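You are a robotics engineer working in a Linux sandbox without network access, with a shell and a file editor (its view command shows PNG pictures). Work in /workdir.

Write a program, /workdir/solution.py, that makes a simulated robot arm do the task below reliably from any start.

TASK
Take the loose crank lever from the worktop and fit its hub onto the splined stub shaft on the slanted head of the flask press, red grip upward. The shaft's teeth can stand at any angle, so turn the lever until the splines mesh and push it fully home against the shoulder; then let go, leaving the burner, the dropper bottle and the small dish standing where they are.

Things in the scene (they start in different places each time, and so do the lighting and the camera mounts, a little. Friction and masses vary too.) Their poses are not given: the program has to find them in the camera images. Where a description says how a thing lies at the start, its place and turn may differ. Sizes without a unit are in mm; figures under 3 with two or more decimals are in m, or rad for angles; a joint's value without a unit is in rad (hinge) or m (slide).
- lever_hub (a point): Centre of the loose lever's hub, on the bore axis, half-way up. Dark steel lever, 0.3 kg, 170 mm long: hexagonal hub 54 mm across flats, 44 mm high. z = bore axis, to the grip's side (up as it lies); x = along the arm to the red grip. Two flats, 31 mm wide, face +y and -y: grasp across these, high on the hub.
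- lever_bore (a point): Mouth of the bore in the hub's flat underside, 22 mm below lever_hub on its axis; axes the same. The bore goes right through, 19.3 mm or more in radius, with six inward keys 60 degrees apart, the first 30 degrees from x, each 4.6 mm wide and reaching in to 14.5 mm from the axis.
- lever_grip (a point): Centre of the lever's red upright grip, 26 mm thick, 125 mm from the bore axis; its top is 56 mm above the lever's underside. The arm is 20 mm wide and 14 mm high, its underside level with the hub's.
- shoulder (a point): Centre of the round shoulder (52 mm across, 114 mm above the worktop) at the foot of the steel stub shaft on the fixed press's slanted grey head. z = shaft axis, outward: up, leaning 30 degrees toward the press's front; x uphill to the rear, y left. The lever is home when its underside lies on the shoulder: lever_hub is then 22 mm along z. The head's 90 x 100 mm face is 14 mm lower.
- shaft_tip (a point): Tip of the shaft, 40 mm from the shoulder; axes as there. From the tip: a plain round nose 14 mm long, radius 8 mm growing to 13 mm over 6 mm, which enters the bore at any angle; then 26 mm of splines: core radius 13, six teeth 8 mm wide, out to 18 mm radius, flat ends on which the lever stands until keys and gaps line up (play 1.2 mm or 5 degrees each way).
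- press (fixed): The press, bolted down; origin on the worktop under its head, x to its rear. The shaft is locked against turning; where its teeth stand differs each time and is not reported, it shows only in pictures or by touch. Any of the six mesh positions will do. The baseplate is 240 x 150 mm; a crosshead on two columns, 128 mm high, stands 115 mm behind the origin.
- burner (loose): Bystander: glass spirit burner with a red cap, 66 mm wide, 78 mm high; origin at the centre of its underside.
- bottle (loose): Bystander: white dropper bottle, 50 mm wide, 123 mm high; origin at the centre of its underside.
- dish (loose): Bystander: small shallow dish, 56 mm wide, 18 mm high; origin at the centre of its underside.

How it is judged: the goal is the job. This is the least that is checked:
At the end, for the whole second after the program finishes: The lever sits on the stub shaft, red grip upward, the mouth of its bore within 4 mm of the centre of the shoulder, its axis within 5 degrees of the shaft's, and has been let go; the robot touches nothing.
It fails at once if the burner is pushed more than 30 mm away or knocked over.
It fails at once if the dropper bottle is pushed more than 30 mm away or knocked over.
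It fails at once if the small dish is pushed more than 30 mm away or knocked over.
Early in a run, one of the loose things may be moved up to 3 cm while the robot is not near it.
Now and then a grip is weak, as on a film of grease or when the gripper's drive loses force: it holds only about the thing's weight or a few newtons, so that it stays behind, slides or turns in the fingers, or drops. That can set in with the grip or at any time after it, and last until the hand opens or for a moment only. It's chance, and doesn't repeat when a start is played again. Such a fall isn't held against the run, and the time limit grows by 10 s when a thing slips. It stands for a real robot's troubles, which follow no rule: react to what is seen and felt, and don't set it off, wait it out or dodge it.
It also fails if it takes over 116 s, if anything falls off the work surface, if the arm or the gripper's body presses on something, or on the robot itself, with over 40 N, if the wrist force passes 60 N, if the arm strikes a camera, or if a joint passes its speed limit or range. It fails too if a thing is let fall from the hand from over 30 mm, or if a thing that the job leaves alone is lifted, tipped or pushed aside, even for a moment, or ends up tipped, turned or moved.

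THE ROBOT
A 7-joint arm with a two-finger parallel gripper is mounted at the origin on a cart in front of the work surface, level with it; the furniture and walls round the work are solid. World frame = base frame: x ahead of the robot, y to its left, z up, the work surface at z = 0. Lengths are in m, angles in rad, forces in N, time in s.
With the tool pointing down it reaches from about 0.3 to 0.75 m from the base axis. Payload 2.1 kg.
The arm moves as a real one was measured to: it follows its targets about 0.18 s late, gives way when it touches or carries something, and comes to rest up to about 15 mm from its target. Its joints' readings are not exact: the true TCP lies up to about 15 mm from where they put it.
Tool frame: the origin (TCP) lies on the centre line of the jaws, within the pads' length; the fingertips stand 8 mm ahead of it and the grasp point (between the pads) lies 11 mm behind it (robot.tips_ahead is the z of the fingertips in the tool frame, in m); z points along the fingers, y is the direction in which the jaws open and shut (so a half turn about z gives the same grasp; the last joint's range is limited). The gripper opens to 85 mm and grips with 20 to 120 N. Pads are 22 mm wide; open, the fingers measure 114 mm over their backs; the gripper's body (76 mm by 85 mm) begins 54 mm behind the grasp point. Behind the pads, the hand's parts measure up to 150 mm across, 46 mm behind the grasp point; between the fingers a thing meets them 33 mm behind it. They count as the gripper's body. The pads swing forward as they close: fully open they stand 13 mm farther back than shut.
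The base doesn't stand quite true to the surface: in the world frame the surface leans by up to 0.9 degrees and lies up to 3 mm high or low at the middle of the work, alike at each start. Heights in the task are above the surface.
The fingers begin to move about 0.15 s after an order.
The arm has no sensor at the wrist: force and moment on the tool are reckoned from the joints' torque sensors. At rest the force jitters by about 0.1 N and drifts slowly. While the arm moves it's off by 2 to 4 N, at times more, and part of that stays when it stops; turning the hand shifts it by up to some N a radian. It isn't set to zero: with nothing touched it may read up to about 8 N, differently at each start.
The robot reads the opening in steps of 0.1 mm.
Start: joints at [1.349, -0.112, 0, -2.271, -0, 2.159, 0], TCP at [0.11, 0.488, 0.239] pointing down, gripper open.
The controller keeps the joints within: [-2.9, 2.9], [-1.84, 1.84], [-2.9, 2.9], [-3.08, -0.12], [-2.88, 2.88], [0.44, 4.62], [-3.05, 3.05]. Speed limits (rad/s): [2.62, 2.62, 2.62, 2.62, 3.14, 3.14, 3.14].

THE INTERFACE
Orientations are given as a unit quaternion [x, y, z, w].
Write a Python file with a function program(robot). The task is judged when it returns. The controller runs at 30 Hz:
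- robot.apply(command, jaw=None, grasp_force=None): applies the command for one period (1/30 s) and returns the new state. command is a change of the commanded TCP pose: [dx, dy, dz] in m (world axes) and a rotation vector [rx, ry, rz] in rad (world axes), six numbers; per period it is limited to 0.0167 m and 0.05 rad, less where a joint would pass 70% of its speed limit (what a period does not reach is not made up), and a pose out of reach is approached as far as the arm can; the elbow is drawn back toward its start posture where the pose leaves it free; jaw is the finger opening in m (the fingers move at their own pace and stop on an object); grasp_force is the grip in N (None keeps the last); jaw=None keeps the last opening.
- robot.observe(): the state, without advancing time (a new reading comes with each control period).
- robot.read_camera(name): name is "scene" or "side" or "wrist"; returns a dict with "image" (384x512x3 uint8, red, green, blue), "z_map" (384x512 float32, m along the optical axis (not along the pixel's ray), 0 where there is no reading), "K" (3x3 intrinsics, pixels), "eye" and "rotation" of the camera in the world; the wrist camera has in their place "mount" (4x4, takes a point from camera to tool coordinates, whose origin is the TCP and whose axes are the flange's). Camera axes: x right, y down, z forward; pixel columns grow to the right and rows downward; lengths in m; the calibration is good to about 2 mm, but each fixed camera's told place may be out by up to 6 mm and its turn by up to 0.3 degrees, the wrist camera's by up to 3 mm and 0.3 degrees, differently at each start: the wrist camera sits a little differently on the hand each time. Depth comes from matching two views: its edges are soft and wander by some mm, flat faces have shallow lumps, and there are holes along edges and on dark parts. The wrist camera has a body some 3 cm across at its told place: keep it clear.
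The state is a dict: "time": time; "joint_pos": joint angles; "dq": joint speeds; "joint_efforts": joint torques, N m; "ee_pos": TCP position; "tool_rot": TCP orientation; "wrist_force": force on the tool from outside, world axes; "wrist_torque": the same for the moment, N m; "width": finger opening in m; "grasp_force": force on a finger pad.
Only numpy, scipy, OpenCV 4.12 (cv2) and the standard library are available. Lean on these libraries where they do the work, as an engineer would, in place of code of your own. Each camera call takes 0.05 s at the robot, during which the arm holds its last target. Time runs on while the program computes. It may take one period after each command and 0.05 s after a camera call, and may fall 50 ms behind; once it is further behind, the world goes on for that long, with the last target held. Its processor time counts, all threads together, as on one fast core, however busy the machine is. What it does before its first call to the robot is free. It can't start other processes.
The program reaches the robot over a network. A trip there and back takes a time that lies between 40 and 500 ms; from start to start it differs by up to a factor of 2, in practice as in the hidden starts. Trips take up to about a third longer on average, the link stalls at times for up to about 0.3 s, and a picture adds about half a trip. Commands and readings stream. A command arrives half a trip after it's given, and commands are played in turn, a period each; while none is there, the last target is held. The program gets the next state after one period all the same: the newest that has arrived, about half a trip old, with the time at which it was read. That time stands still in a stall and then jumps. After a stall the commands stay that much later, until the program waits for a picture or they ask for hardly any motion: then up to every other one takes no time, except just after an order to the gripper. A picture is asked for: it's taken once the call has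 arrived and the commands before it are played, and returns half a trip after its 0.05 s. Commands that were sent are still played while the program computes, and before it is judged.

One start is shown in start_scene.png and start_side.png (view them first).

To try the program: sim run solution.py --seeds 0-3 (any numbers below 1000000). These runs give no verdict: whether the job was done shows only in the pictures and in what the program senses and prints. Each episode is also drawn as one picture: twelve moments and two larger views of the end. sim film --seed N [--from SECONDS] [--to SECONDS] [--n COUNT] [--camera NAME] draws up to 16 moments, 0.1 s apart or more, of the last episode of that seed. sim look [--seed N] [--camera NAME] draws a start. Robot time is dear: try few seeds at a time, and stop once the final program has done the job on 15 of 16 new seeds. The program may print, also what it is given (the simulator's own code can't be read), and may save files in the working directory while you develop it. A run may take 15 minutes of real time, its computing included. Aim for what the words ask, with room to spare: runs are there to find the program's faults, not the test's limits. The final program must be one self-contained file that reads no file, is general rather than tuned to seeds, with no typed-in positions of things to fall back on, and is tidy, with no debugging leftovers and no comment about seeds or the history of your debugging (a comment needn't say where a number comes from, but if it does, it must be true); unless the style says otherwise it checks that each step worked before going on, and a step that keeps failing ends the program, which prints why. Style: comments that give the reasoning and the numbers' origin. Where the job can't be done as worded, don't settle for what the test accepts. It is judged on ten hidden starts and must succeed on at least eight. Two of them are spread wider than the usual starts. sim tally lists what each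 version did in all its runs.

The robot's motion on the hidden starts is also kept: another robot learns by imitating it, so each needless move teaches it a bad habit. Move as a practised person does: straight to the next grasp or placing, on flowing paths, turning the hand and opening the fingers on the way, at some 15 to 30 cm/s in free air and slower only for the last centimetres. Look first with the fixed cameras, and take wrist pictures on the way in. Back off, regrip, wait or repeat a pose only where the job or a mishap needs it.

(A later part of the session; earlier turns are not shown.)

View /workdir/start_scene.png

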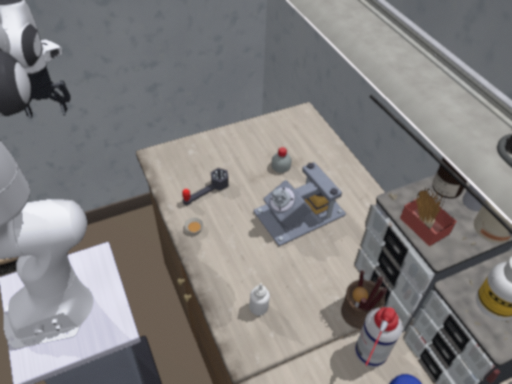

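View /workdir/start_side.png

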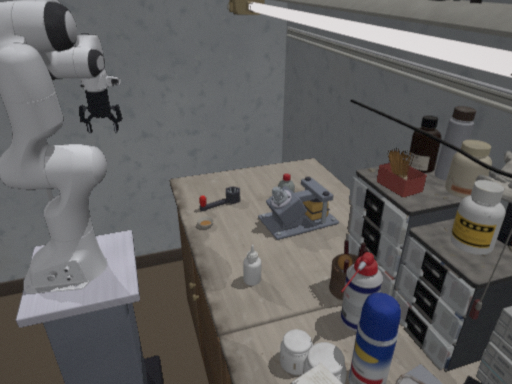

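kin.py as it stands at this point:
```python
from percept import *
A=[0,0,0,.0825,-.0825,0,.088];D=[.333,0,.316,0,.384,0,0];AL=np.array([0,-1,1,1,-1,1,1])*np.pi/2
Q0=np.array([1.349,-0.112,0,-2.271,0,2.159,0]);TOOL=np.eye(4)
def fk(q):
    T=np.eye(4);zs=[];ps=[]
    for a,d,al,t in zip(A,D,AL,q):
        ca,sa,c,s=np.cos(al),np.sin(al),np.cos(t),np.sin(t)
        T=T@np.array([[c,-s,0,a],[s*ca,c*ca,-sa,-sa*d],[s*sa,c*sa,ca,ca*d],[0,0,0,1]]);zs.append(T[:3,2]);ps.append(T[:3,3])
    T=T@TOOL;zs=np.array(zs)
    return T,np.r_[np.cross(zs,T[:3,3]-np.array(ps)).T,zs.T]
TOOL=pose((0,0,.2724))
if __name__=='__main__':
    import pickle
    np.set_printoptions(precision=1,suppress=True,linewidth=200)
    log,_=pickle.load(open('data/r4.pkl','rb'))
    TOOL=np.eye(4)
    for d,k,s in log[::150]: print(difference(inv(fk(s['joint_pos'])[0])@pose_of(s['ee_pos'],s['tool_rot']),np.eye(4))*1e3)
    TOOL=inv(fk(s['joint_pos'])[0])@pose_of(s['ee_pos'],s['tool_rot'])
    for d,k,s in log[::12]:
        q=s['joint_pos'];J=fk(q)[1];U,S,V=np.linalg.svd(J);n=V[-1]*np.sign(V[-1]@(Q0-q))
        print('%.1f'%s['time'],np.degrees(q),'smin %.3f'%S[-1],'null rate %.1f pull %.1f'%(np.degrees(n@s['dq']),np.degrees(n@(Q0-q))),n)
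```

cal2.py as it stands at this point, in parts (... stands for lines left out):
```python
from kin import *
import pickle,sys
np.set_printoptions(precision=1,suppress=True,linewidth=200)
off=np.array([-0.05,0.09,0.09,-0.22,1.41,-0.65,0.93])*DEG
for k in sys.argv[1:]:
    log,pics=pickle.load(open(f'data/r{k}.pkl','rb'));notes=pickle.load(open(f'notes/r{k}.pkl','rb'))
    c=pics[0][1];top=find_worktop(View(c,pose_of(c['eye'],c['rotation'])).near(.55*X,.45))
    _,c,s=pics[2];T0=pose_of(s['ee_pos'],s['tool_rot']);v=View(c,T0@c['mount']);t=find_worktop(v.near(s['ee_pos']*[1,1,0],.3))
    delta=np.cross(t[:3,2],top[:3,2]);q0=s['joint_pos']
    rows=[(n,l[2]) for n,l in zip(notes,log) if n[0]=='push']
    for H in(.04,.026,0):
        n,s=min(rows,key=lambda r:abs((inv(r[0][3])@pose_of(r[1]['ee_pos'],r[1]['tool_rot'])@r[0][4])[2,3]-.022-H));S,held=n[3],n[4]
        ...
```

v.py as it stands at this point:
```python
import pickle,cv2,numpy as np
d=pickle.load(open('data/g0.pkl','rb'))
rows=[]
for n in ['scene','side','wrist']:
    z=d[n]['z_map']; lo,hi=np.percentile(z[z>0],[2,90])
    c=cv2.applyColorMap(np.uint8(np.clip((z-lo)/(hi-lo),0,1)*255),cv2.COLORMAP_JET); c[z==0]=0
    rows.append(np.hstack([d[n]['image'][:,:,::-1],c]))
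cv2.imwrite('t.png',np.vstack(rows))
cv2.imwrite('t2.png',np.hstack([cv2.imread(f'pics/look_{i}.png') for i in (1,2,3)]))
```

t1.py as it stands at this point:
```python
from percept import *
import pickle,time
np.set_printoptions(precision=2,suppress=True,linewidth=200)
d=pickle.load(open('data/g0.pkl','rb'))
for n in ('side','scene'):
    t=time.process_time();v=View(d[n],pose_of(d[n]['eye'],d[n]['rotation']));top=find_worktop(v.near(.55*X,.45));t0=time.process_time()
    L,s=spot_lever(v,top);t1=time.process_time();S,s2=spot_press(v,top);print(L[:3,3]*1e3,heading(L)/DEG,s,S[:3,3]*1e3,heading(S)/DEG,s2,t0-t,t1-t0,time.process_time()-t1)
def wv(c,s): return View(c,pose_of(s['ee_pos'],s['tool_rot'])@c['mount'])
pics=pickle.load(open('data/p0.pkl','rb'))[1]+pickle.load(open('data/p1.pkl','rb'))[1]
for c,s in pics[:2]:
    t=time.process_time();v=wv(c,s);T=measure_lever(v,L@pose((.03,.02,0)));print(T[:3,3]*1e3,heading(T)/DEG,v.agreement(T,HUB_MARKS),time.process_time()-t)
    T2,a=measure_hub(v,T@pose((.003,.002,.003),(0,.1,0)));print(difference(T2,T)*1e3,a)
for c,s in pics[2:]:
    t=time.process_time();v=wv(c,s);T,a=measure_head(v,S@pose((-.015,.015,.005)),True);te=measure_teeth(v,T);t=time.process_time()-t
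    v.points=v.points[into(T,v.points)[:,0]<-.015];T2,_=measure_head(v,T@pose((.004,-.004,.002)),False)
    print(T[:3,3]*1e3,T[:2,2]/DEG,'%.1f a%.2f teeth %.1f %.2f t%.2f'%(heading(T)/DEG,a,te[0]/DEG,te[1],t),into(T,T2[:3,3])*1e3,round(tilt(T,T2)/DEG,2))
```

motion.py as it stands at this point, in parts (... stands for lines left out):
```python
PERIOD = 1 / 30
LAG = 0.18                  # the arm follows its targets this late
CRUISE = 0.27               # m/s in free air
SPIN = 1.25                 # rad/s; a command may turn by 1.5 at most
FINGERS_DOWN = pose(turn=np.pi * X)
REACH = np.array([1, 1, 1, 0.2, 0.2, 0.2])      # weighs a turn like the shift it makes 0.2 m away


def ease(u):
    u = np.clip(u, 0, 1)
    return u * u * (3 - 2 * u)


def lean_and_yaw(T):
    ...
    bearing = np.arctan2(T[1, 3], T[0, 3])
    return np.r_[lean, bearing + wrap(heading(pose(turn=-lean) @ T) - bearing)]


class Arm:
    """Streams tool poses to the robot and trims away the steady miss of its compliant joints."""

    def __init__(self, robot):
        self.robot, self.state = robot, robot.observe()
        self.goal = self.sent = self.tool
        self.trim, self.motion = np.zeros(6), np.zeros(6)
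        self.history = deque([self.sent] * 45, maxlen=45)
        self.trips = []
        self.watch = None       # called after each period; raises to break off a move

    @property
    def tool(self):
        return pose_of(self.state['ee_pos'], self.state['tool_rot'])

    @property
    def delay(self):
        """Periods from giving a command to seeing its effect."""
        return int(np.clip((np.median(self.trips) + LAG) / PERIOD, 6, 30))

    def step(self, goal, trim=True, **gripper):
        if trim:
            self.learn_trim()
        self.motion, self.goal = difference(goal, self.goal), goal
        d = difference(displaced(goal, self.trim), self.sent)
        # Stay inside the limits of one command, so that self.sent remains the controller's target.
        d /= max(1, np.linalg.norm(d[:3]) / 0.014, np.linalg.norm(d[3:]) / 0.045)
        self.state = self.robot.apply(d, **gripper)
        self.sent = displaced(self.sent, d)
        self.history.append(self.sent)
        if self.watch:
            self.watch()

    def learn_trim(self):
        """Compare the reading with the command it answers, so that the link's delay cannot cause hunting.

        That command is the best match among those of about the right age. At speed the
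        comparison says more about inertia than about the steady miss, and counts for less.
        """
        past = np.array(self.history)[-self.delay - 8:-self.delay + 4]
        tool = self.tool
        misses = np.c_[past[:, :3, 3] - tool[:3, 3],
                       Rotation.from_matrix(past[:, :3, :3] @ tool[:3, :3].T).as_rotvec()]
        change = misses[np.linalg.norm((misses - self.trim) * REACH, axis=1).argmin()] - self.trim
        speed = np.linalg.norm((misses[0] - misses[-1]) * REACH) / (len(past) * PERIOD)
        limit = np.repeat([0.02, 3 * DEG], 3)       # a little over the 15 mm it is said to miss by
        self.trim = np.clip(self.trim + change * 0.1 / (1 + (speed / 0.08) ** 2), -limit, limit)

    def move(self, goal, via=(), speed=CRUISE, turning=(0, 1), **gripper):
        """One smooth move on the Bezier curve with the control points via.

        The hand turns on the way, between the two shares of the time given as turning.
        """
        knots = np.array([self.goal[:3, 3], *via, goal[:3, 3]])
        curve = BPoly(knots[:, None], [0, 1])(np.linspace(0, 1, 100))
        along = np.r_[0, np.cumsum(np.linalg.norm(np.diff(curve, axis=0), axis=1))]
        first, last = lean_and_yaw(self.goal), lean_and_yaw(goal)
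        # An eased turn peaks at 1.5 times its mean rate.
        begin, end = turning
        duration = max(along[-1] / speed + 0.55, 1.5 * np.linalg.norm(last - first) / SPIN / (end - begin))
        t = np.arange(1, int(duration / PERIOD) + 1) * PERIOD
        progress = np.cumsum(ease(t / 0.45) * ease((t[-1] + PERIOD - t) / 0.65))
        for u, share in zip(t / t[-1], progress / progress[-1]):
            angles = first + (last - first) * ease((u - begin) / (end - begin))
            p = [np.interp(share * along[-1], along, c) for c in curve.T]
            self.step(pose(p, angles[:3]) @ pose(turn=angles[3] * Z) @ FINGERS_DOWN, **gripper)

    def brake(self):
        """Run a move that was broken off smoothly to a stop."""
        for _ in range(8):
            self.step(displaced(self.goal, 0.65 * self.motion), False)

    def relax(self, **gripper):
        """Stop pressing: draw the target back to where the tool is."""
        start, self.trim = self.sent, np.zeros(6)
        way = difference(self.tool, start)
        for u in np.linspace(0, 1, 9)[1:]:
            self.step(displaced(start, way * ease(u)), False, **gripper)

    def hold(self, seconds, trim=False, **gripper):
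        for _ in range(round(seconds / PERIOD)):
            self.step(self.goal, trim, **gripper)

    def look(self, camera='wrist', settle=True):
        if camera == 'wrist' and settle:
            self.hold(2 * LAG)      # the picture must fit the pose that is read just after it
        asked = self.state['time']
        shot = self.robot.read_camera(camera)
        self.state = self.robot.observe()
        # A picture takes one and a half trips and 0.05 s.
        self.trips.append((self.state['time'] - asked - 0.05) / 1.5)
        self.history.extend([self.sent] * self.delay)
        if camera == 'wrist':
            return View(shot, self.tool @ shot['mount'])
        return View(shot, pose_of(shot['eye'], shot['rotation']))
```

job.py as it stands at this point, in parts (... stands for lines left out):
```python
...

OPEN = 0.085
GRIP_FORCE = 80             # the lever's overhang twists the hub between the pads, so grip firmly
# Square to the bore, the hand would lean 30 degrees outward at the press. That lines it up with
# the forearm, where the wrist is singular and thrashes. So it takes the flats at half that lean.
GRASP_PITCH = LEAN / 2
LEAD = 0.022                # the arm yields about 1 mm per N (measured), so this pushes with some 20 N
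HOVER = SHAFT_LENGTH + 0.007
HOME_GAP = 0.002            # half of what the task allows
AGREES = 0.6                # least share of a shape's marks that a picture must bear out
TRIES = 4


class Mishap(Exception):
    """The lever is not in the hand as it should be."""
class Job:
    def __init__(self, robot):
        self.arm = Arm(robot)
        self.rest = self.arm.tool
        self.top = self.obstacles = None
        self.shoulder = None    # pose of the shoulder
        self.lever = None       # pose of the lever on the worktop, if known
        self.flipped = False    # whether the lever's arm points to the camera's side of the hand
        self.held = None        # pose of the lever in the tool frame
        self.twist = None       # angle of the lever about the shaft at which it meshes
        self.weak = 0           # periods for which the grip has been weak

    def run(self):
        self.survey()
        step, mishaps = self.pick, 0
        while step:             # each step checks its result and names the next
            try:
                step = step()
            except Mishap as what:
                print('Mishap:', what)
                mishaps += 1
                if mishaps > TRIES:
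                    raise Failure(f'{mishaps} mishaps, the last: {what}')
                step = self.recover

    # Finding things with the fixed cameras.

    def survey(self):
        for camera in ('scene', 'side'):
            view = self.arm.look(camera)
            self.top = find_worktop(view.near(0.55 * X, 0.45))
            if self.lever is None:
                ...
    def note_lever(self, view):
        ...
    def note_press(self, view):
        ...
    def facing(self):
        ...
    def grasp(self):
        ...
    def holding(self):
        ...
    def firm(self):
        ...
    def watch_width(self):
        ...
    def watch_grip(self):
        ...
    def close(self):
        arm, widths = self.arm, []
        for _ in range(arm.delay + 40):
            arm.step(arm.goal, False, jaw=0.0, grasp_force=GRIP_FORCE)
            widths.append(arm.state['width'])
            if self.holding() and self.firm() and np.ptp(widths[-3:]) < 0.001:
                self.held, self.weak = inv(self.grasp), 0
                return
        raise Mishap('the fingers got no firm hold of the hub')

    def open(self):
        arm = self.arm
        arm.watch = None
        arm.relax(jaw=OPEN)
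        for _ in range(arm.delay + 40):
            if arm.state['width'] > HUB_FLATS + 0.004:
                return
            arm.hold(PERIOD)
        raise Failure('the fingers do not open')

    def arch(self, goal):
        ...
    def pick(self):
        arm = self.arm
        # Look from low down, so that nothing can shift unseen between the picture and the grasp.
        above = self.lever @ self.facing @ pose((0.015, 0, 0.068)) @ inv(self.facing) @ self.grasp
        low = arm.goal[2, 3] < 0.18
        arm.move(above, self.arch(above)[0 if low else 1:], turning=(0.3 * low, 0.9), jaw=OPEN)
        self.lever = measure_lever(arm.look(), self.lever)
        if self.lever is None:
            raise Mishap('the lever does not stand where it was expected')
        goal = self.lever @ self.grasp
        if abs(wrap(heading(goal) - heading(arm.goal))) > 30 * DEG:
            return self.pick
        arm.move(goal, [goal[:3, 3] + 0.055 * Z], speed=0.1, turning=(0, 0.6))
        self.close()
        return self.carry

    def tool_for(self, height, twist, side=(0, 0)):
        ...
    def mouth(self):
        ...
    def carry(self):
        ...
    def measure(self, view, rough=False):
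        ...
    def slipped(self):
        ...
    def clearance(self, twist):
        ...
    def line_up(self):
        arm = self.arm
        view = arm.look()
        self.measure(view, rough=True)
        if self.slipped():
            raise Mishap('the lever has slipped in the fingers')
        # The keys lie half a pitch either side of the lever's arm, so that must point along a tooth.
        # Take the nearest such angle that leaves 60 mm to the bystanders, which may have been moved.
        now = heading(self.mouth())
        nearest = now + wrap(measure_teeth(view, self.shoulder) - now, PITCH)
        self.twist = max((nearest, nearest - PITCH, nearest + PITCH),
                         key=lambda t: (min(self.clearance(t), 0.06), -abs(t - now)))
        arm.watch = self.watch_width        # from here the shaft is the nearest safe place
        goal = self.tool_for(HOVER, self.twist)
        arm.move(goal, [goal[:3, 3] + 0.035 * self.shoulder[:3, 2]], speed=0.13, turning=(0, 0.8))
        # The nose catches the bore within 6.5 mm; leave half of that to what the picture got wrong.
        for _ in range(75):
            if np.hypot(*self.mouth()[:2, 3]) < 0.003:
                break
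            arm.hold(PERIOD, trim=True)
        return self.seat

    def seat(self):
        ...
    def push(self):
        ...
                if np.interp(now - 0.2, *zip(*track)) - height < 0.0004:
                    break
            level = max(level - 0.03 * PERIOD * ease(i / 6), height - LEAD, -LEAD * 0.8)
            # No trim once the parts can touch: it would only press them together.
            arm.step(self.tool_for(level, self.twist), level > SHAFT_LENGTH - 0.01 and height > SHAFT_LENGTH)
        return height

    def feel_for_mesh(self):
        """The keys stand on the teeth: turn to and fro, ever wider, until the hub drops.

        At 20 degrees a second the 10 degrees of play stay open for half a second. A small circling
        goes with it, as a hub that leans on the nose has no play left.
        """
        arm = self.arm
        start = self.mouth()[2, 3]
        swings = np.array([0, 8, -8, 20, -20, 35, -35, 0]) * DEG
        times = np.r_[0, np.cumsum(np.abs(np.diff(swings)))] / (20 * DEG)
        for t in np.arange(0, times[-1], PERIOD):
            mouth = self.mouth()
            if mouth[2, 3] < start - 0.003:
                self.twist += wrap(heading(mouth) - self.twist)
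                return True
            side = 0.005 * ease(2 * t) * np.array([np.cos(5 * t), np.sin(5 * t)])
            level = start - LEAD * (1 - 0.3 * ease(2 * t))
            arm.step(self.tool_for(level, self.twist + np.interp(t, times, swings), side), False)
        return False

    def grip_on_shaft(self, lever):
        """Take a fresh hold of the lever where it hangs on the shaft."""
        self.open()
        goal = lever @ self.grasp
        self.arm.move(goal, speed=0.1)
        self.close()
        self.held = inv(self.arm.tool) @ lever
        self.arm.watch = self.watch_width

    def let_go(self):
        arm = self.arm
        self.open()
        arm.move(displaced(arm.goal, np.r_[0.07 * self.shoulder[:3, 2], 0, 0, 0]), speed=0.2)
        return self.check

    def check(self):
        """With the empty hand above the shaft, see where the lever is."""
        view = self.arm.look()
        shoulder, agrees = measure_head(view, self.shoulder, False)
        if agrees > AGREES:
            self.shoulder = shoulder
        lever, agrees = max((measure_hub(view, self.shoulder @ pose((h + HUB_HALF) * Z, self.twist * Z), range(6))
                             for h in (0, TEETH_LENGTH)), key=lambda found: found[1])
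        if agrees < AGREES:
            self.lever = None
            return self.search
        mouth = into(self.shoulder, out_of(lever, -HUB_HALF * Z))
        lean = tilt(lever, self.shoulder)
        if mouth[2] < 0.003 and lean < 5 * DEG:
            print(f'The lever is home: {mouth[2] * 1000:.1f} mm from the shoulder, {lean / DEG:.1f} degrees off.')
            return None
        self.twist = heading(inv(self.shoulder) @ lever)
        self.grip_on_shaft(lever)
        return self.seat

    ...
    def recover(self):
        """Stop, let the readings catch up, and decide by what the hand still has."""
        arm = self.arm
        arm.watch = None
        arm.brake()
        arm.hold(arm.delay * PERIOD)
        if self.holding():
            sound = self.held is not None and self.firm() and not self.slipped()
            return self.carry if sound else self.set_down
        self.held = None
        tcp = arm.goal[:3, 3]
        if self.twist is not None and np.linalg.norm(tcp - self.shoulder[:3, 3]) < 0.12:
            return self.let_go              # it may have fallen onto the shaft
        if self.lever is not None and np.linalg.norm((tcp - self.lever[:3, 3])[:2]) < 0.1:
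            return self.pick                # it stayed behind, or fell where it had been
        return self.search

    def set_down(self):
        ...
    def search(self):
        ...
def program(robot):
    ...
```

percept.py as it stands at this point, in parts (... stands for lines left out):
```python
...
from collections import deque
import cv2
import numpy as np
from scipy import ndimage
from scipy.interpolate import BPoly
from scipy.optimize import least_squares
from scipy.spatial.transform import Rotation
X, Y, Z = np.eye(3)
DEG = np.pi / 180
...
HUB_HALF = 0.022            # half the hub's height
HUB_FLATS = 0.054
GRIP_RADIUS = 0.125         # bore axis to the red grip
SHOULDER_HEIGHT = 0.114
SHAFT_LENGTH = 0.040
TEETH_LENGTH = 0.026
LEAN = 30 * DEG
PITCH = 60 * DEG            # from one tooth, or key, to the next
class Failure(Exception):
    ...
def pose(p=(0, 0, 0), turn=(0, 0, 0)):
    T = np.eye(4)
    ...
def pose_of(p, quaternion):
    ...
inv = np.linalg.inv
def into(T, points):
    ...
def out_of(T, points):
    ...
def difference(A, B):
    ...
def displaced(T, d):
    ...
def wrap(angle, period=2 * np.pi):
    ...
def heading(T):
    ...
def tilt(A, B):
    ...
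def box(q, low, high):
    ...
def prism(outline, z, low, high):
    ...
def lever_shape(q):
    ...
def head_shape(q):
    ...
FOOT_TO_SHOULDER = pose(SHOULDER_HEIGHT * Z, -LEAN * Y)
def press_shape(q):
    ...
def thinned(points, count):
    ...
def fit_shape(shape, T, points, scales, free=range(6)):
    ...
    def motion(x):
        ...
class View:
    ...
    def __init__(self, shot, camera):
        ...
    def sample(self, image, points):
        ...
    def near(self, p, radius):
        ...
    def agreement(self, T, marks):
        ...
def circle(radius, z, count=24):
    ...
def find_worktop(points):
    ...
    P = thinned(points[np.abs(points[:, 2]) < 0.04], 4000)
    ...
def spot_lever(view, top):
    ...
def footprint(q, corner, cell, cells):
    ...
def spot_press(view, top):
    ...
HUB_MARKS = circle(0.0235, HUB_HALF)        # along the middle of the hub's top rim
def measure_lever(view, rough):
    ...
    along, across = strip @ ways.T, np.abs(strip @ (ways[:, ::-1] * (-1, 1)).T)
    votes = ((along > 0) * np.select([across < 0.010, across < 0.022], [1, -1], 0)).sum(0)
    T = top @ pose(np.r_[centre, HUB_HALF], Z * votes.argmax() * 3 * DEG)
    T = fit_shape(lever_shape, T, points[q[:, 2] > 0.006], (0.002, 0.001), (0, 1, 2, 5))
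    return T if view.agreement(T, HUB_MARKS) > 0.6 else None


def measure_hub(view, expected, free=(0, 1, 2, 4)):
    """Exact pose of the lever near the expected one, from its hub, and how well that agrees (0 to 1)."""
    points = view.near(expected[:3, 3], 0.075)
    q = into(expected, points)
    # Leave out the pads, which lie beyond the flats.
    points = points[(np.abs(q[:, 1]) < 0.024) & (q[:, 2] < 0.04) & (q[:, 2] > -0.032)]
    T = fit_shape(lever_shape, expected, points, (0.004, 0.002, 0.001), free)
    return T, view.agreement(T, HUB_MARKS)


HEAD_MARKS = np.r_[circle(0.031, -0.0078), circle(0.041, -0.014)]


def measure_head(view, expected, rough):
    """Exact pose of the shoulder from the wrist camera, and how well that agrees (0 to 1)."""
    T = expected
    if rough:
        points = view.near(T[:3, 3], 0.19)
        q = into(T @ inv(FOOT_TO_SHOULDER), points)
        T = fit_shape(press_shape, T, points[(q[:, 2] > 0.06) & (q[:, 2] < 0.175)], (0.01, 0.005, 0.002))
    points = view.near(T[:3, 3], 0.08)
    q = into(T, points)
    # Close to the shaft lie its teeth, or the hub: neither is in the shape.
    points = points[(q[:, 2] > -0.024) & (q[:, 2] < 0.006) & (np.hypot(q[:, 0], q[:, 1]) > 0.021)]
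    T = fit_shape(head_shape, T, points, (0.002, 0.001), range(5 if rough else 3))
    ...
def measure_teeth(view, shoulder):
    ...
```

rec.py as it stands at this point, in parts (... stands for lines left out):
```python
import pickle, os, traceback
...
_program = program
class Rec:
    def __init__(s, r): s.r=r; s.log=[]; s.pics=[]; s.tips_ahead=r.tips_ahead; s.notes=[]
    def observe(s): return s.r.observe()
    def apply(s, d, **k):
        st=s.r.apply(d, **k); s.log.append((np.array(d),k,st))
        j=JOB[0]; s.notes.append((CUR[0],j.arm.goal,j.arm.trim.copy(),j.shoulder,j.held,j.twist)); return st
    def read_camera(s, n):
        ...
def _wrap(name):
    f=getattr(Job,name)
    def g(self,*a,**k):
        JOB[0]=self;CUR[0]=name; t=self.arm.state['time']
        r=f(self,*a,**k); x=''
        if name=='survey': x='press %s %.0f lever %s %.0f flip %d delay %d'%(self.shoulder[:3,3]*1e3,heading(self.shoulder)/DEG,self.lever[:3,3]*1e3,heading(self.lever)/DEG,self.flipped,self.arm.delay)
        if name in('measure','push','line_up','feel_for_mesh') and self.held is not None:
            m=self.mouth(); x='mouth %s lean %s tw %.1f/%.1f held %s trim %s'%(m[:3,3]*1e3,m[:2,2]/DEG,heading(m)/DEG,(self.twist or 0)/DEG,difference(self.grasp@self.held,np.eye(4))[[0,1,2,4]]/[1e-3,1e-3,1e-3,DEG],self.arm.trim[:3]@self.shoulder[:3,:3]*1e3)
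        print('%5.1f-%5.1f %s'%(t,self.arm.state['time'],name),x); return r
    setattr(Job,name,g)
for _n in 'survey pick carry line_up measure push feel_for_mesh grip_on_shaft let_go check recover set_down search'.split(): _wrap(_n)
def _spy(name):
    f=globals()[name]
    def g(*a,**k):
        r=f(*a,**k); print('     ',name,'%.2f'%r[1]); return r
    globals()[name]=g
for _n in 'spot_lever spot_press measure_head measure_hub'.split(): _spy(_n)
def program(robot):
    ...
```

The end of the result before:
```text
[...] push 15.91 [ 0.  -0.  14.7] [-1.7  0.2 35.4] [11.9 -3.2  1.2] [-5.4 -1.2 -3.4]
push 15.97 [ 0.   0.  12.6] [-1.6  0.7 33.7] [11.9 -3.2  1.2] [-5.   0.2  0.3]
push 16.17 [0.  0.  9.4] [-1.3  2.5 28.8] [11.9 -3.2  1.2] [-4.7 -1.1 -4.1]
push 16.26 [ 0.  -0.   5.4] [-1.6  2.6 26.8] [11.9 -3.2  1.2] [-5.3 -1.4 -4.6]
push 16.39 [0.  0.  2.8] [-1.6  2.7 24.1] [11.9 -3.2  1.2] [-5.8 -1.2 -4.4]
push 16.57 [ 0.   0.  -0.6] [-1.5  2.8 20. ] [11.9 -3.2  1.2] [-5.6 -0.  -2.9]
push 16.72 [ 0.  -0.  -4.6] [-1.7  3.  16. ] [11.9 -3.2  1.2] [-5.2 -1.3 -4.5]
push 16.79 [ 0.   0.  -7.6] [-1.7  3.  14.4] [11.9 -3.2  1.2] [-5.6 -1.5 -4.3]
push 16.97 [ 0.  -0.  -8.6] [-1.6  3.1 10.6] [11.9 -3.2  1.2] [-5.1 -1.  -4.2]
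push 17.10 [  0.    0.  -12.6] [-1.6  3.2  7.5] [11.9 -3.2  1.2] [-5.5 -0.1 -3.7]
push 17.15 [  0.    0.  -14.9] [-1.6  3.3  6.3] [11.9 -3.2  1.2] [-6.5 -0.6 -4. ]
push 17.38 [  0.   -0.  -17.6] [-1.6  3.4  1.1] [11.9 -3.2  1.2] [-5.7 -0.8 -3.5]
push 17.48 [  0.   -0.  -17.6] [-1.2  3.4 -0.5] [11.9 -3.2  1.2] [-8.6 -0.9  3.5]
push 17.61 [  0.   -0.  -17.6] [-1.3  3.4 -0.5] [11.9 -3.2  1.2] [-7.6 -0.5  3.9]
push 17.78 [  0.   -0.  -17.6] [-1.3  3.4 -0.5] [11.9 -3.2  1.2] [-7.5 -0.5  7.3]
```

```bash
cd /workdir; cat > fr.py <<'E'
from kin import *
import pickle,sys
np.set_printoptions(precision=2,suppress=True,linewidth=200)
rows=[]
for k in (4,5,6):
    log,pics=pickle.load(open(f'data/r{k}.pkl','rb'))
    T=fk(Q0)[0];Ts=[]
    for d,_,s in log: T=displaced(T,d);Ts.append(T)
    # best delay
    def err(n): return np.median([np.linalg.norm(Ts[i-n][:3,3]-log[i][2]['ee_pos']) for i in range(30,80)])
    n=min(range(10,28),key=err);print(k,n)
    t=np.array([l[2]['time'] for l in log]);gap=np.r_[0,np.diff(t)]
    for i in range(n+5,len(log)):
        s=log[i][2]
        if gap[max(0,i-n-3):i+1].max()>.45: continue
        if np.linalg.norm(difference(Ts[i-n+4],Ts[i-n-4])*[1,1,1,.2,.2,.2])>.05*8/30: continue
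        F,J=fk(s['joint_pos']);r=difference(Ts[i-n],F)
        rows.append(np.r_[k,t[i],np.degrees(np.linalg.pinv(J)@r),np.degrees(s['dq']),s['grasp_force']>0])
R=np.array(rows)
im=np.full((800,1600,3),255,np.uint8)
for j in range(7):
    ox,oy=200+400*(j%4),200+400*(j//4)
    cv2.line(im,(ox-180,oy),(ox+180,oy),(0,0,0));cv2.line(im,(ox,oy-180),(ox,oy+180),(0,0,0));cv2.putText(im,f'j{j+1}',(ox-180,oy-160),0,.8,(0,0,0))
    for y in(-1,1):cv2.line(im,(ox-10,oy+y*100),(ox+10,oy+y*100),(0,0,0))
    for r in R: cv2.circle(im,(int(ox+np.clip(r[9+j]*30,-180,180)),int(oy-np.clip(r[2+j]*100,-190,190))),2,(0,0,255) if r[-1] else (255,0,0),-1)
cv2.imwrite('t.png',im)
E
python3 fr.py
```

View /workdir/t.png

```text
4 18
5 21
6 21
```

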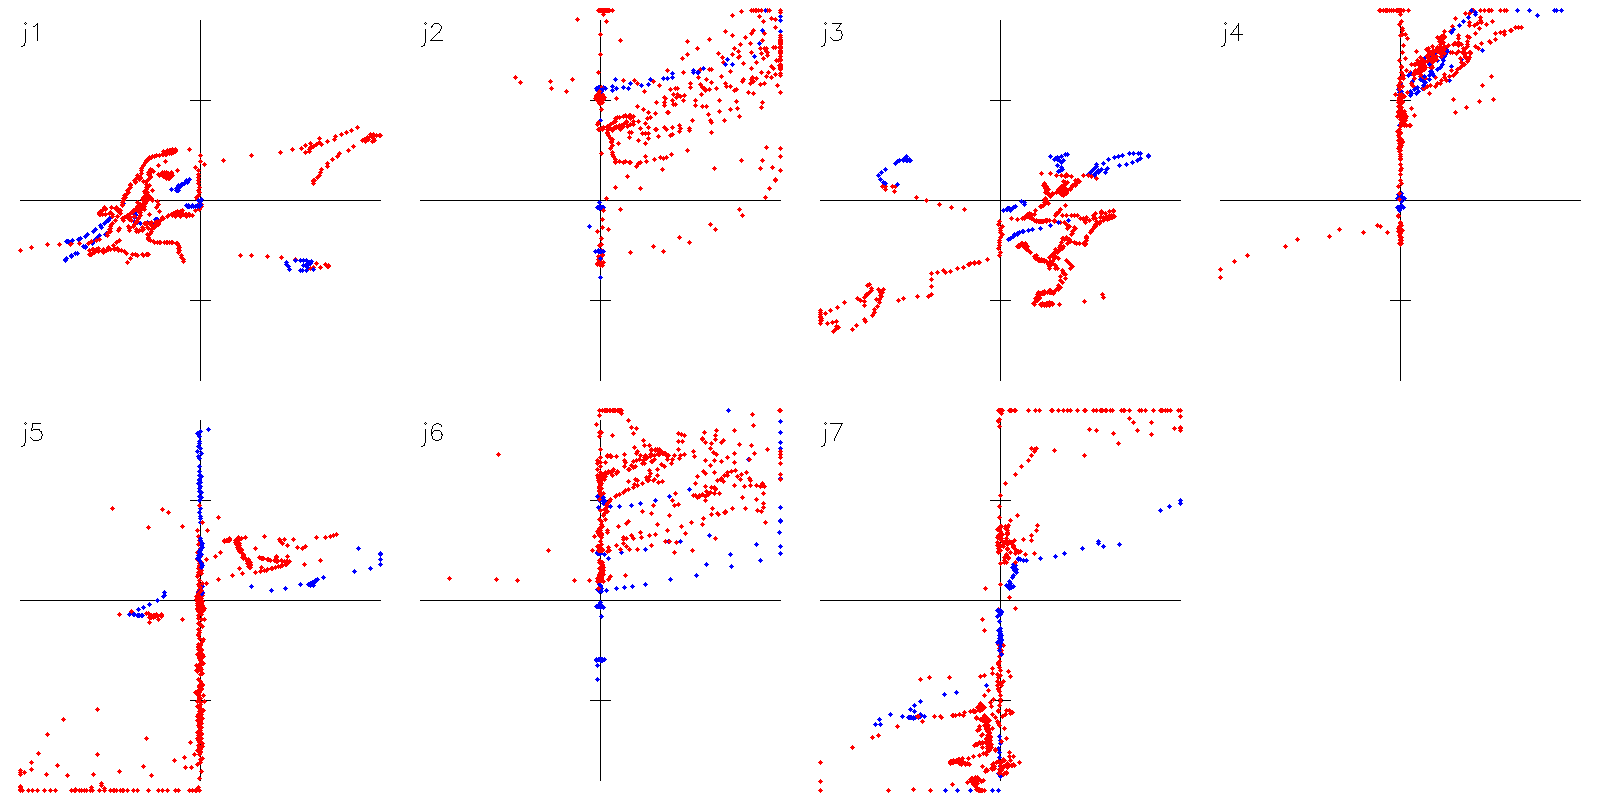

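```bash
cd /workdir; cat > fr2.py <<'E'
from kin import *
import pickle,sys
np.set_printoptions(precision=2,suppress=True,linewidth=200)
data=[]
for k in map(int,sys.argv[1:]):
    log,pics=pickle.load(open(f'data/r{k}.pkl','rb'));notes=pickle.load(open(f'notes/r{k}.pkl','rb'))
    T=fk(Q0)[0];Ts=[]
    for d,_,s in log: T=displaced(T,d);Ts.append(T)
    def err(n): return np.mean([np.linalg.norm(Ts[i-n][:3,3]-log[i][2]['ee_pos']) for i in range(30,80)])
    n=min(range(10,28),key=err)
    t=np.array([l[2]['time'] for l in log]);gap=np.r_[0,np.diff(t)]
    Js=[fk(l[2]['joint_pos'])[1] for l in log]
    dq=np.array([np.linalg.pinv(Js[min(i+n,len(log)-1)])@log[i][0] for i in range(len(log))])
    rows=[]
    for i in range(n+5,len(log)):
        s=log[i][2];m=i-n;g=np.nonzero(gap[m:i+1]>.55)[0]
        if len(g):
            if g[-1]+m+n-8<i: continue
            m=m+g[-1]-1
        elif np.linalg.norm(difference(Ts[m+4],Ts[m-4])*[1,1,1,.2,.2,.2])>.05*8/30: continue
        nt=notes[i];F=fk(s['joint_pos'])[0]
        if nt[0] in('let_go','check'): continue
        if nt[0] in('push','measure') and nt[5] is not None and (inv(nt[3])@F@nt[4])[2,3]<.022+.041: continue
        rows.append((m,Js[i],difference(Ts[m],F),s['grasp_force']>0 and nt[0]!='pick'))
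    data.append((dq,rows))
Wt=np.array([1,1,1,.15,.15,.15])*1e3
def res(x):
    b=np.abs(x[:7])*DEG;out=[]
    for dq,rows in data:
        e=np.zeros(7);E=[]
        for d in dq: e=np.clip(e+d,-b,b);E.append(e)
        for m,J,r,L in rows: out.append((r-J@E[m]-np.r_[x[7:10]*1e-3,0,0,0]-L*np.r_[0,0,x[10]*1e-3,0,0,0])*Wt)
    return np.array(out)
print(np.sqrt((res(np.zeros(11))**2).mean(0)))
f=least_squares(lambda x:res(x).ravel(),np.r_[np.ones(7)*.6,0,0,0,2],diff_step=.02,max_nfev=20);print(f.x,np.sqrt((res(f.x)**2).mean(0)))
E
OMP_NUM_THREADS=1 python3 fr2.py 5 6
```

```text
[5.76 4.54 5.32 1.7  2.88 3.05]
[-0.    0.58  0.15  0.29  0.83  1.61  0.94 -1.01 -2.95  0.35  2.24] [3.22 2.19 2.7  1.31 1.85 0.99]
```

```bash
cd /workdir; cat > cal3.py <<'E'
from kin import *
import pickle
np.set_printoptions(precision=2,suppress=True,linewidth=200)
def wv(c,s): return View(c,pose_of(s['ee_pos'],s['tool_rot'])@c['mount'])
def scene(c):
    v=View(c,pose_of(c['eye'],c['rotation']));top=find_worktop(v.near(.55*X,.45));return top,spot_press(v,top)[0]
top,S=scene(pickle.load(open('data/g0.pkl','rb'))['scene'])
pics=pickle.load(open('data/p0.pkl','rb'))[1]+pickle.load(open('data/p1.pkl','rb'))[1]
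sets=[(top,S,[(c,s,i>=2) for i,(c,s) in enumerate(pics)])]
for k in(5,6):
    p=pickle.load(open(f'data/r{k}.pkl','rb'))[1];sets.append((*scene(p[0][1]),[(c,s,i==1) for i,(n,c,s) in enumerate(p[1:])]))
O=[]
for top,S,pp in sets:
    o=[]
    for c,s,h in pp:
        v=wv(c,s);t=find_worktop(v.near(s['ee_pos']*[1,1,0],.3))@pose(s['ee_pos']*[1,1,0]-[.1,0,0])
        o.append((s['joint_pos'],c['mount'],inv(v.camera)@t,inv(v.camera)@measure_head(v,S,True)[0] if h else None))
    O.append((top,S,o))
def res(x,show=False):
    r=[x[:7]/(1*DEG)];tp=pose(x[9]*Z,(x[7],x[8],0))
    for i,(top,S,o) in enumerate(O):
        y=x[10+12*i:22+12*i];r+=[y[:3]/.0017,y[3:6]/(.17*DEG),y[6:9]/.004,y[9:]/(.7*DEG),(top[:2,2]-tp[:2,2])/(.17*DEG),[(into(tp,out_of(top,.55*X))[2])/.004]]
        St=S@pose(y[6:9],y[9:])
        for q,M,t,C in o:
            cam=fk(q+x[:7])[0]@M@pose(y[:3],y[3:6]);e=inv(tp)@cam@t;r.append([e[0,2]/.002,e[1,2]/.002,e[2,3]/.001])
            if show:print(e[:2,2]/DEG,round(e[2,3]*1e3,1))
            if C is not None:r.append(difference(inv(St)@cam@C,np.eye(4))/[.0005,.0005,.0005,.003,.003,.02])
    return np.concatenate(r)
f=least_squares(res,np.zeros(46),x_scale=.01);res(f.x,True);print(f.x[:9]/DEG,np.sqrt(np.diag(inv(f.jac.T@f.jac)))[:7]/DEG,f.fun.std());print(f.x[10:].reshape(3,-1)*1e3)
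for k,n in((4,18),(5,21),(6,21)):
    log,_=pickle.load(open(f'data/r{k}.pkl','rb'));T=fk(Q0)[0];Ts=[]
    for d,_,s in log: T=displaced(T,d);Ts.append(T)
    for i in range(n,len(log),5):
        s=log[i][2];v=(log[i][2]['ee_pos']-log[i-4][2]['ee_pos'])/4*30
        if s['time']>12 and -.04<v[2]<-.015: print(k,'%.1f'%s['time'],difference(Ts[i-n],pose_of(s['ee_pos'],s['tool_rot']))/np.repeat([1e-3,DEG],3))
E
OMP_NUM_THREADS=1 python3 cal3.py
```

```text
[-0.04  0.08] -0.2
[-0.11  0.08] -0.0
[-0.02  0.01] 0.2
[0.   0.04] 0.0
[0.02 0.02] 0.3
[ 0.03 -0.02] 0.0
[-0.04  0.02] 0.0
[0.01 0.03] 0.1
[ 0.02 -0.03] -0.1
[-0.02 -0.02] -0.1
[ 0.02 -0.05] -0.3
[0.01 0.01] 0.0
[0.02 0.  ] -0.1
[0. 0.] -0.0
[ 0.01 -0.01] 0.1
[ 0.03 -0.  ] 0.4
[-0.06 -0.06] 0.0
[0.04 0.05] -0.0
[ 0.11 -0.11] 0.3
[-0.1   0.16] -0.3
[-0.01  0.03] -0.2
[ 0.02 -0.03] -0.8
[-0.03  0.01] -0.1
[-0.01 -0.04] 0.9
[-0.02  0.02] 0.2
[ 0.05 -0.09] -0.4
[ 0.24 -0.04 -0.05 -0.5   1.46 -0.53  0.91  0.34  0.5 ] [0.26 0.13 0.15 0.15 0.07 0.11 0.18] 0.4961649447150517
[[ -2.43  -1.04  -0.37   1.09   3.73   1.93  -0.51   0.9   -1.46   2.63  -4.94   9.23]
 [ -0.44   1.02  -2.28   1.03   0.28   2.59   5.37   0.48  -0.51   1.18  -7.02   2.26]
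 [  0.07  -1.69   0.78   0.23  -1.76  -2.54   4.49  -0.97  -2.48 -13.66  -2.4  -10.26]]
4 12.7 [ 6.63 -1.8   7.4  -0.47 -1.33  1.46]
4 15.1 [12.3  -0.3   4.66  0.37 -1.57  0.01]
4 15.2 [12.92 -0.85  4.19  0.41 -1.6  -0.02]
4 15.4 [13.12 -2.    4.48  0.4  -1.67 -0.07]
4 15.5 [11.95 -1.87  5.94  0.36 -1.7   0.01]
4 15.9 [14.32 -0.13  1.15  0.36 -1.56  0.12]
4 20.1 [12.01 -1.17 -2.92 -0.27 -0.62  1.11]
5 13.0 [-5.42 -9.09 -4.7  -2.96 -1.79  5.69]
5 13.3 [ 5.94 -4.09  1.97 -1.15 -1.49  2.21]
5 13.5 [ 4.61 -3.8   5.62 -0.91 -1.5   1.75]
5 14.2 [ 9.23 -3.41  2.55 -0.48 -1.13  1.44]
5 14.4 [12.16 -4.08  2.3  -0.56 -1.08  1.43]
5 15.2 [11.84 -6.41  1.11 -0.26 -0.73  0.9 ]
5 15.4 [11.66 -6.52  1.61 -0.32 -0.73  0.9 ]
5 15.5 [10.48 -6.84  2.99 -0.36 -0.74  0.86]
5 16.2 [11.39 -7.38  1.68 -0.46 -0.79  0.85]
5 16.4 [11.18 -7.42  2.09 -0.54 -0.82  0.87]
5 16.5 [10.34 -7.32  3.68 -0.6  -0.88  0.89]
6 12.6 [ 4.38 -6.13  0.4  -1.51 -1.32  1.55]
6 12.8 [ 3.11 -5.61  4.03 -1.27 -1.36  1.36]
6 15.7 [11.79 -6.11  3.83 -0.23 -1.01  0.85]
6 15.8 [12.1  -6.28  3.72 -0.26 -1.02  0.85]
6 15.9 [12.78 -6.5   2.66 -0.27 -1.05  0.85]
6 16.1 [12.24 -8.66  2.03 -0.34 -1.06  0.72]
6 16.4 [11.99 -8.81  2.99 -0.38 -1.15  0.72]
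6 16.6 [11.56 -8.95  3.73 -0.37 -1.13  0.69]
6 16.8 [11.33 -9.    4.34 -0.38 -1.18  0.68]
6 17.0 [11.57 -9.14  3.58 -0.38 -1.17  0.67]
6 17.1 [11.71 -9.3   3.38 -0.38 -1.18  0.65]
6 17.2 [12.64 -9.54  1.74 -0.39 -1.19  0.65]
6 17.4 [12.16 -9.49  1.94 -0.37 -1.15  0.62]
```

```bash
cd /workdir; python3 - <<'E'
s=open('motion.py').read()
def rep(a,b):
    global s
    assert s.count(a)==1,(s.count(a),a)
    s=s.replace(a,b)
rep('''def ease(u):''','''# The arm's links (modified Denavit-Hartenberg: twist, length, offset); they reproduce its TCP reading.
LINKS = [(0, 0, 0.333), (-90, 0, 0), (90, 0, 0.316), (90, 0.0825, 0), (-90, -0.0825, 0.384),
         (90, 0, 0), (90, 0.088, 0.2724)]
# True joint angles less their readings, calibrated from 26 wrist pictures of press and worktop.
# Left in, they put the hub some 5 mm aside on its way from the last picture to the shaft.
JOINT_OFFSETS = np.array([0.24, -0.04, -0.05, -0.50, 1.46, -0.53, 0.91]) * DEG


def forward_kinematics(joints):
    T = np.eye(4)
    for (twist, length, offset), angle in zip(LINKS, joints):
        ct, st, c, s = np.cos(twist * DEG), np.sin(twist * DEG), np.cos(angle), np.sin(angle)
        T = T @ [[c, -s, 0, length], [s * ct, c * ct, -st, -st * offset],
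                 [s * st, c * st, ct, ct * offset], [0, 0, 0, 1]]
    return T


def ease(u):''')
a=s.index("    def __init__(self, robot):");b=s.index("    @property\n    def delay")
s=s[:a]+'''    def __init__(self, robot):
        self.robot = robot
        self.take(robot.observe())
        self.goal = self.tool       # where the tool is wanted
        self.sent = self.reading    # the controller's target
        self.trim, self.motion = np.zeros(6), np.zeros(6)
        self.history = deque([self.sent] * 45, maxlen=45)
        self.trips = []
        self.watch = None           # called after each period; raises to break off a move

    def take(self, state):
        """Note a new state: the tool's pose as read, the error of that reading, and the true pose."""
        self.state, joints = state, state['joint_pos']
        self.reading = pose_of(state['ee_pos'], state['tool_rot'])
        self.error = difference(forward_kinematics(joints + JOINT_OFFSETS), forward_kinematics(joints))
        self.tool = displaced(self.reading, self.error)

'''+s[b:]
rep('''    def step(self, goal, trim=True, **gripper):
        if trim:
            self.learn_trim()
''','''    def step(self, goal, **gripper):
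''')
rep("displaced(goal, self.trim), self.sent)","displaced(goal, self.trim - self.error), self.sent)")
rep("self.state = self.robot.apply(d, **gripper)","self.take(self.robot.apply(d, **gripper))")
rep("self.state = self.robot.observe()","self.take(self.robot.observe())")
rep("def learn_trim(self):","def learn_trim(self, except_along=np.zeros(3)):")
rep("        tool = self.tool\n","        tool = self.reading\n")
rep("        speed = np.linalg","        change[:3] -= except_along * (change[:3] @ except_along)\n        speed = np.linalg")
rep("turning=(0, 1), **gripper):","turning=(0, 1), trim=None, **gripper):")
rep('''given as turning.
''','''given as turning. The trim
        is learnt as it goes, or led over to the given one if the miss at the goal is known.
''')
rep('''        for u, share in zip(t / t[-1], progress / progress[-1]):
''','''        old_trim = self.trim
        for u, share in zip(t / t[-1], progress / progress[-1]):
            if trim is None:
                self.learn_trim()
            else:
                self.trim = old_trim + (trim - old_trim) * share
''')
rep("0.65 * self.motion), False)","0.65 * self.motion))")
rep("start, self.trim = self.sent, np.zeros(6)","start, self.trim = displaced(self.sent, self.error), np.zeros(6)")
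rep("ease(u)), False, **gripper)","ease(u)), **gripper)")
rep("def hold(self, seconds, trim=False, **gripper):","def hold(self, seconds):")
rep("self.step(self.goal, trim, **gripper)","self.step(self.goal)")
open('motion.py','w').write(s)

s=open('job.py').read()
rep("arm.step(arm.goal, False, jaw=0.0","arm.step(arm.goal, jaw=0.0")
rep("times, swings), side), False)","times, swings), side))")
rep("HOVER = SHAFT_LENGTH + 0.007\n","RUN_IN = SHAFT_LENGTH + 0.020       # height above the shoulder at which the straight push begins\n")
a=s.index("        step, mishaps = self.pick, 0");b=s.index("    # Finding things with")
s=s[:a]+'''        step = self.pick
        while step:             # each step checks its result and names the next
            try:
                step = step()
            except Mishap as what:
                self.setback(what)
                step = self.recover

    def setback(self, what):
        print('Setback:', what)
        self.setbacks += 1
        if self.setbacks > SETBACKS:
            raise Failure(f'{self.setbacks} setbacks, the last being that {what}')

'''+s[b:]
rep("TRIES = 4\n","SETBACKS = 6                # about as many as the time limit has room for\n")
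rep("        self.weak = 0           # periods for which the grip has been weak\n","        self.weak = 0           # periods for which the grip has been weak\n        self.setbacks = 0\n")
rep("> 30 * DEG:\n            return self.pick","> 30 * DEG:\n            self.setback('the lever points another way than it seemed to')\n            return self.pick")
a=s.index("        arm.watch = self.watch_width        # from here");b=s.index("    def feel_for_mesh")
s=s[:a]+'''        return self.enter

    def enter(self):
        """Swing onto the shaft's axis, a little above its tip."""
        arm = self.arm
        arm.watch = self.watch_width        # should the grip weaken now, the shaft is the nearest safe place
        # Joint friction and the load make the tool trail a push down this slope by a steady amount
        # (measured). Allowing for it now spares waiting above the tip until it has been learnt.
        level = (self.shoulder @ inv(FOOT_TO_SHOULDER))[:3, :3]
        trail = np.r_[level @ (0.0125, 0, 0.0035), level @ (0, -1.2 * DEG, 0)]
        goal = self.tool_for(RUN_IN, self.twist)
        arm.move(goal, [goal[:3, 3] + 0.02 * self.shoulder[:3, 2]], speed=0.15, turning=(0, 0.9), trim=trail)
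        return self.seat

    def seat(self):
        arm = self.arm
        arm.watch = self.watch_width
        height = self.push()
        for _ in range(3):
            if not 0.005 < height < SHAFT_LENGTH - 0.006 or not self.feel_for_mesh():
                break
            height = self.push()
        # The arm's readings cannot tell a seated hub from one that slid up the pads: look.
        self.measure(arm.look(settle=False))
        mouth = self.mouth()
        on_shaft = mouth[2, 3] < SHAFT_LENGTH - 0.006 and np.hypot(*mouth[:2, 3]) < 0.008
        if on_shaft and mouth[2, 3] < HOME_GAP:
            return self.let_go
        if on_shaft:
            self.setback(f'the hub stops {mouth[2, 3] * 1000:.0f} mm short of the shoulder')
            if self.slipped() or not self.firm():
                self.grip_on_shaft(arm.tool @ self.held)
            return self.seat
        self.setback('the bore missed the nose of the shaft')
        self.back_off(RUN_IN + 0.01 - mouth[2, 3])
        return self.set_down if self.slipped() else self.enter

    def back_off(self, distance):
        arm = self.arm
        arm.move(displaced(arm.tool, np.r_[distance * self.shoulder[:3, 2], 0, 0, 0]), speed=0.2, trim=np.zeros(6))

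    def push(self):
        """Slide the hub down the shaft at 3 cm/s until it stops; returns the height of its mouth."""
        arm = self.arm
        level = (inv(self.shoulder) @ arm.goal @ self.held)[2, 3] - HUB_HALF
        centred = level < SHAFT_LENGTH
        levels, track = [], []
        for i in range(300):
            mouth, now = self.mouth(), arm.state['time']
            height, answered = mouth[2, 3], i > arm.delay * 0.7
            levels.append(level)
            track.append((now, height))
            # Stopped: an order to go well deeper has had time to act, yet 0.2 s brought no progress.
            if i > arm.delay and levels[-arm.delay] < height - LEAD * 0.6:
                if np.interp(now - 0.2, *zip(*track)) - height < 0.0004:
                    break
            # The nose catches the bore within 6.5 mm. Keep off the tip until the arm is within
            # 3 mm, leaving the rest to the picture's error; after 3 s it will get no better.
            centred = centred or (answered and np.hypot(*mouth[:2, 3]) < 0.003) or i > 90
            floor = max(height - LEAD * (1 if centred else 2), -LEAD * 0.8 if centred else SHAFT_LENGTH + 0.004)
            level = max(level - 0.03 * PERIOD, min(floor, level))
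            # Once the parts can touch, trimming would only press them together.
            if answered and height > SHAFT_LENGTH + 0.001 and level > TEETH_LENGTH:
                arm.learn_trim(except_along=self.shoulder[:3, 2])
            arm.step(self.tool_for(level, self.twist))
        return height

'''+s[b:]
rep('''        arm = self.arm
        self.open()
        arm.move(displaced(arm.goal, np.r_[0.07 * self.shoulder[:3, 2], 0, 0, 0]), speed=0.2)
''','''        self.open()
        self.back_off(0.07)
''')
rep('''        lever, agrees = max((measure_hub(view, self.shoulder @ pose((h + HUB_HALF) * Z, self.twist * Z), range(6))
                             for h in (0, TEETH_LENGTH)), key=lambda found: found[1])
        if agrees < AGREES:
            self.lever = None
''','''        lever, agrees = measure_hub(view, self.shoulder @ pose(HUB_HALF * Z, self.twist * Z), range(6))
        if agrees < AGREES:
            self.setback('the lever is not on the shaft')
''')
rep("mouth[2] < 0.003 and lean < 5 * DEG","mouth[2] < HOME_GAP and lean < 4 * DEG")
rep("        self.twist = heading(inv(self.shoulder) @ lever)\n","        self.setback('the lever hangs on the shaft but is not home')\n        self.twist = heading(inv(self.shoulder) @ lever)\n")
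rep('''        if self.holding():
            sound = self.held is not None and self.firm() and not self.slipped()
            return self.carry if sound else self.set_down
        self.held = None
        tcp = arm.goal[:3, 3]
        if self.twist is not None and np.linalg.norm(tcp - self.shoulder[:3, 3]) < 0.12:
            return self.let_go              # it may have fallen onto the shaft
''','''        tcp = arm.tool[:3, 3]
        from_shoulder = np.linalg.norm(tcp - self.shoulder[:3, 3])
        if self.twist is not None and from_shoulder < (0.056 if self.holding() else 0.1):
            return self.let_go              # the shaft carries it, or it may have fallen onto the shaft
        if self.holding():
            sound = self.held is not None and self.firm() and not self.slipped()
            return self.carry if sound else self.set_down
        self.held = None
''')
open('job.py','w').write(s)

s=open('percept.py').read()
a=s.index("def measure_hub");b=s.index("HEAD_MARKS =")
s=s[:a]+'''def measure_hub(view, expected, free=(0, 1, 2, 4)):
    """Exact pose of the lever, from its hub, and how well the picture agrees with it (0 to 1).

    Between the pads it can only shift and pitch. If it is not where expected, the fit starts
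    again from where it would be after sliding or drooping.
    """
    nearby = view.near(expected[:3, 3], 0.08)
    q = into(expected, nearby)
    points = nearby[(np.abs(q[:, 1]) < 0.024) & (q[:, 2] > -0.035)]      # the pads lie beyond the flats
    best = (expected, 0.0)
    for slide, droop in ((0, 0), (0.012, 0), (0.024, 0), (-0.012, 0), (0, 15)):
        T = fit_shape(lever_shape, expected @ pose(slide * Z, droop * DEG * Y), points, (0.003, 0.002, 0.001), free)
        best = max(best, (T, view.agreement(T, HUB_MARKS)), key=lambda found: found[1])
        if best[1] > 0.8:
            break
    return best


'''+s[b:]
open('percept.py','w').write(s)
s=open('rec.py').read()
rep("survey pick carry","survey enter pick carry")
rep("s.notes.append((CUR[0],j.arm.goal,j.arm.trim.copy(),j.shoulder,j.held,j.twist))","s.notes.append((CUR[0],j.arm.goal,j.arm.trim.copy(),j.shoulder,j.held,j.twist,j.arm.tool))")
rep("print('     ',name,'%.2f'%r[1]); return r","print('     ',name,'%.2f'%r[1]) if r[1]<.85 else 0; return r")
rep("'measure','push','line_up',","'measure','push',")
open('rec.py','w').write(s)
E
cat > tr.py <<'E'
from percept import *
import pickle,sys
np.set_printoptions(precision=1,suppress=True,linewidth=200)
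k=sys.argv[1];log,pics=pickle.load(open(f'data/r{k}.pkl','rb'));notes=pickle.load(open(f'notes/r{k}.pkl','rb'))
for i,(n,l) in enumerate(zip(notes,log)):
    if n[0] in('enter','push','feel_for_mesh') and i%int(sys.argv[2])==0:
        s=l[2];m=lambda T:inv(n[3])@T@n[4]@pose(-HUB_HALF*Z)
        print(n[0][:4],'%.2f'%s['time'],m(n[1])[:3,3]*1e3,m(n[6])[:3,3]*1e3,'tw %.1f %.1f'%(heading(m(n[1]))/DEG,heading(m(n[6]))/DEG),n[2][:3]@n[3][:3,:3]*1e3,s['wrist_force']@n[3][:3,:3],round(s['grasp_force']))
E
cat percept.py motion.py job.py rec.py > dev.py; sim run dev.py --seeds 7,13,15,21
```

```text
seed 7: stopped at 6.14 s: the force at the wrist passed 60 N (6.14 s, 0.6 s of it while the program computed)
  peaks (forces smoothed over 0.04 s; joint_speed as a share of its limit): {'wrist_N': 60.27, 'joint_speed': 0.42}
  printed:
          spot_lever 0.42
          spot_press 0.78
      0.0-  0.7 survey press [555.7   7.3 118.7] -8 lever [ 627.6 -397.4   24. ] 42 flip 0 delay 18
    saved 7
seed 13: ran (19.77 s, 0.67 s of it while the program computed)
  peaks (forces smoothed over 0.04 s; joint_speed as a share of its limit): {'wrist_N': 31.15, 'joint_speed': 0.42}
  printed:
          spot_lever 0.52
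          spot_press 0.80
      0.0-  0.5 survey press [459.4  64.6 114.3] -6 lever [567.1 282.7  22. ] -142 flip 1 delay 13
      0.5-  7.0 pick 
      7.0-  9.0 carry 
     10.1- 10.1 measure mouth [43.9 33.4 78.8] lean [ 2.  -0.9] tw 167.0/0.0 held [ 5.7 -2.3 -5.2  0.2] trim [-4.8 -4.1  1.1]
      9.0- 10.1 line_up 
     10.1- 11.2 enter 
     11.2- 15.1 push mouth [ 0.  -1.3 -0. ] lean [-0.7 -0.1] tw 151.6/153.8 held [ 5.7 -2.3 -5.2  0.2] trim [ 6.2  0.7 -3.2]
          measure_head 0.85
     15.9- 15.9 measure mouth [-1.4 -0.5  0.2] lean [-0.3 -0.7] tw 151.3/153.8 held [ 5.9 -2.  -5.  -0.3] trim [ 6.2  0.7 -3.2]
     15.9- 17.2 let_go 
    The lever is home: 0.1 mm from the shoulder, 0.2 degrees off.
     17.2- 18.2 check 
    saved 8
seed 15: ran (19.62 s, 0.8 s of it while the program computed)
  peaks (forces smoothed over 0.04 s; joint_speed as a share of its limit): {'wrist_N': 13.52, 'joint_speed': 0.23}
  printed:
          spot_lever 0.73
          spot_press 0.75
      0.0-  0.5 survey press [628.7 -31.7 113.8] -13 lever [451.2 261.2  24.7] 166 flip 1 delay 14
      0.5-  6.5 pick 
      6.5-  9.0 carry 
     10.1- 10.1 measure mouth [62.4 31.6 78.3] lean [-4.1  1.2] tw 165.2/0.0 held [-1.2  1.6 -6.3  5.6] trim [ 2.7 -1.4  2.4]
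      9.0- 10.1 line_up 
     10.1- 11.3 enter 
     11.3- 14.9 push mouth [-0.5 -0.3 -0. ] lean [-0.5 -0.1] tw -176.0/184.0 held [-1.2  1.6 -6.3  5.6] trim [ 8.2 -1.9 -3.2]
          measure_head 0.82
     15.5- 15.5 measure mouth [-3.1 -2.1  0. ] lean [-0.1 -0.2] tw -176.0/184.0 held [-1.1  1.6 -6.2  5.2] trim [ 8.2 -1.9 -3.2]
     15.5- 17.1 let_go 
          measure_head 0.79
    The lever is home: 0.1 mm from the shoulder, 0.1 degrees off.
     17.1- 18.0 check 
    saved 9
seed 21: ran (33.77 s, 1.48 s of it while the program computed)
  peaks (forces smoothed over 0.04 s; joint_speed as a share of its limit): {'wrist_N': 1.79, 'joint_speed': 0.39}
  printed:
          spot_lever 0.71
          spot_press 0.80
      0.0-  0.6 survey press [488.6  34.8 121.8] -11 lever [ 663.  -298.    26.4] -88 flip 0 delay 16
    Setback: the lever does not stand where it was expected
      6.6-  7.8 recover 
          spot_lever 0.66
      7.8-  8.7 search 
    Setback: the lever does not stand where it was expected
     11.0- 12.1 recover 
          spot_lever 0.43
     12.1- 13.1 search 
    Setback: the lever does not stand where it was expected
     15.2- 16.3 recover 
          spot_lever 0.49
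     16.3- 17.2 search 
    Setback: the lever does not stand where it was expected
     19.4- 20.5 recover 
          spot_lever 0.43
     20.5- 21.4 search 
    Setback: the lever does not stand where it was expected
     23.8- 24.9 recover 
          spot_lever 0.35
     24.9- 25.9 search 
    Setback: the lever does not stand where it was expected
     27.8- 29.0 recover 
          spot_lever 0.27
     29.0- 29.9 search 
    Setback: the lever does not stand where it was expected
    Stopped: 7 setbacks, the last being that the lever does not stand where it was expected
    saved 10
seed 7 drawn, picture: /workdir/pics/film_12_7.png
seed 13 drawn, picture: /workdir/pics/film_12_13.png
seed 15 drawn, picture: /workdir/pics/film_12_15.png
seed 21 drawn, picture: /workdir/pics/film_12_21.png
4 run
```

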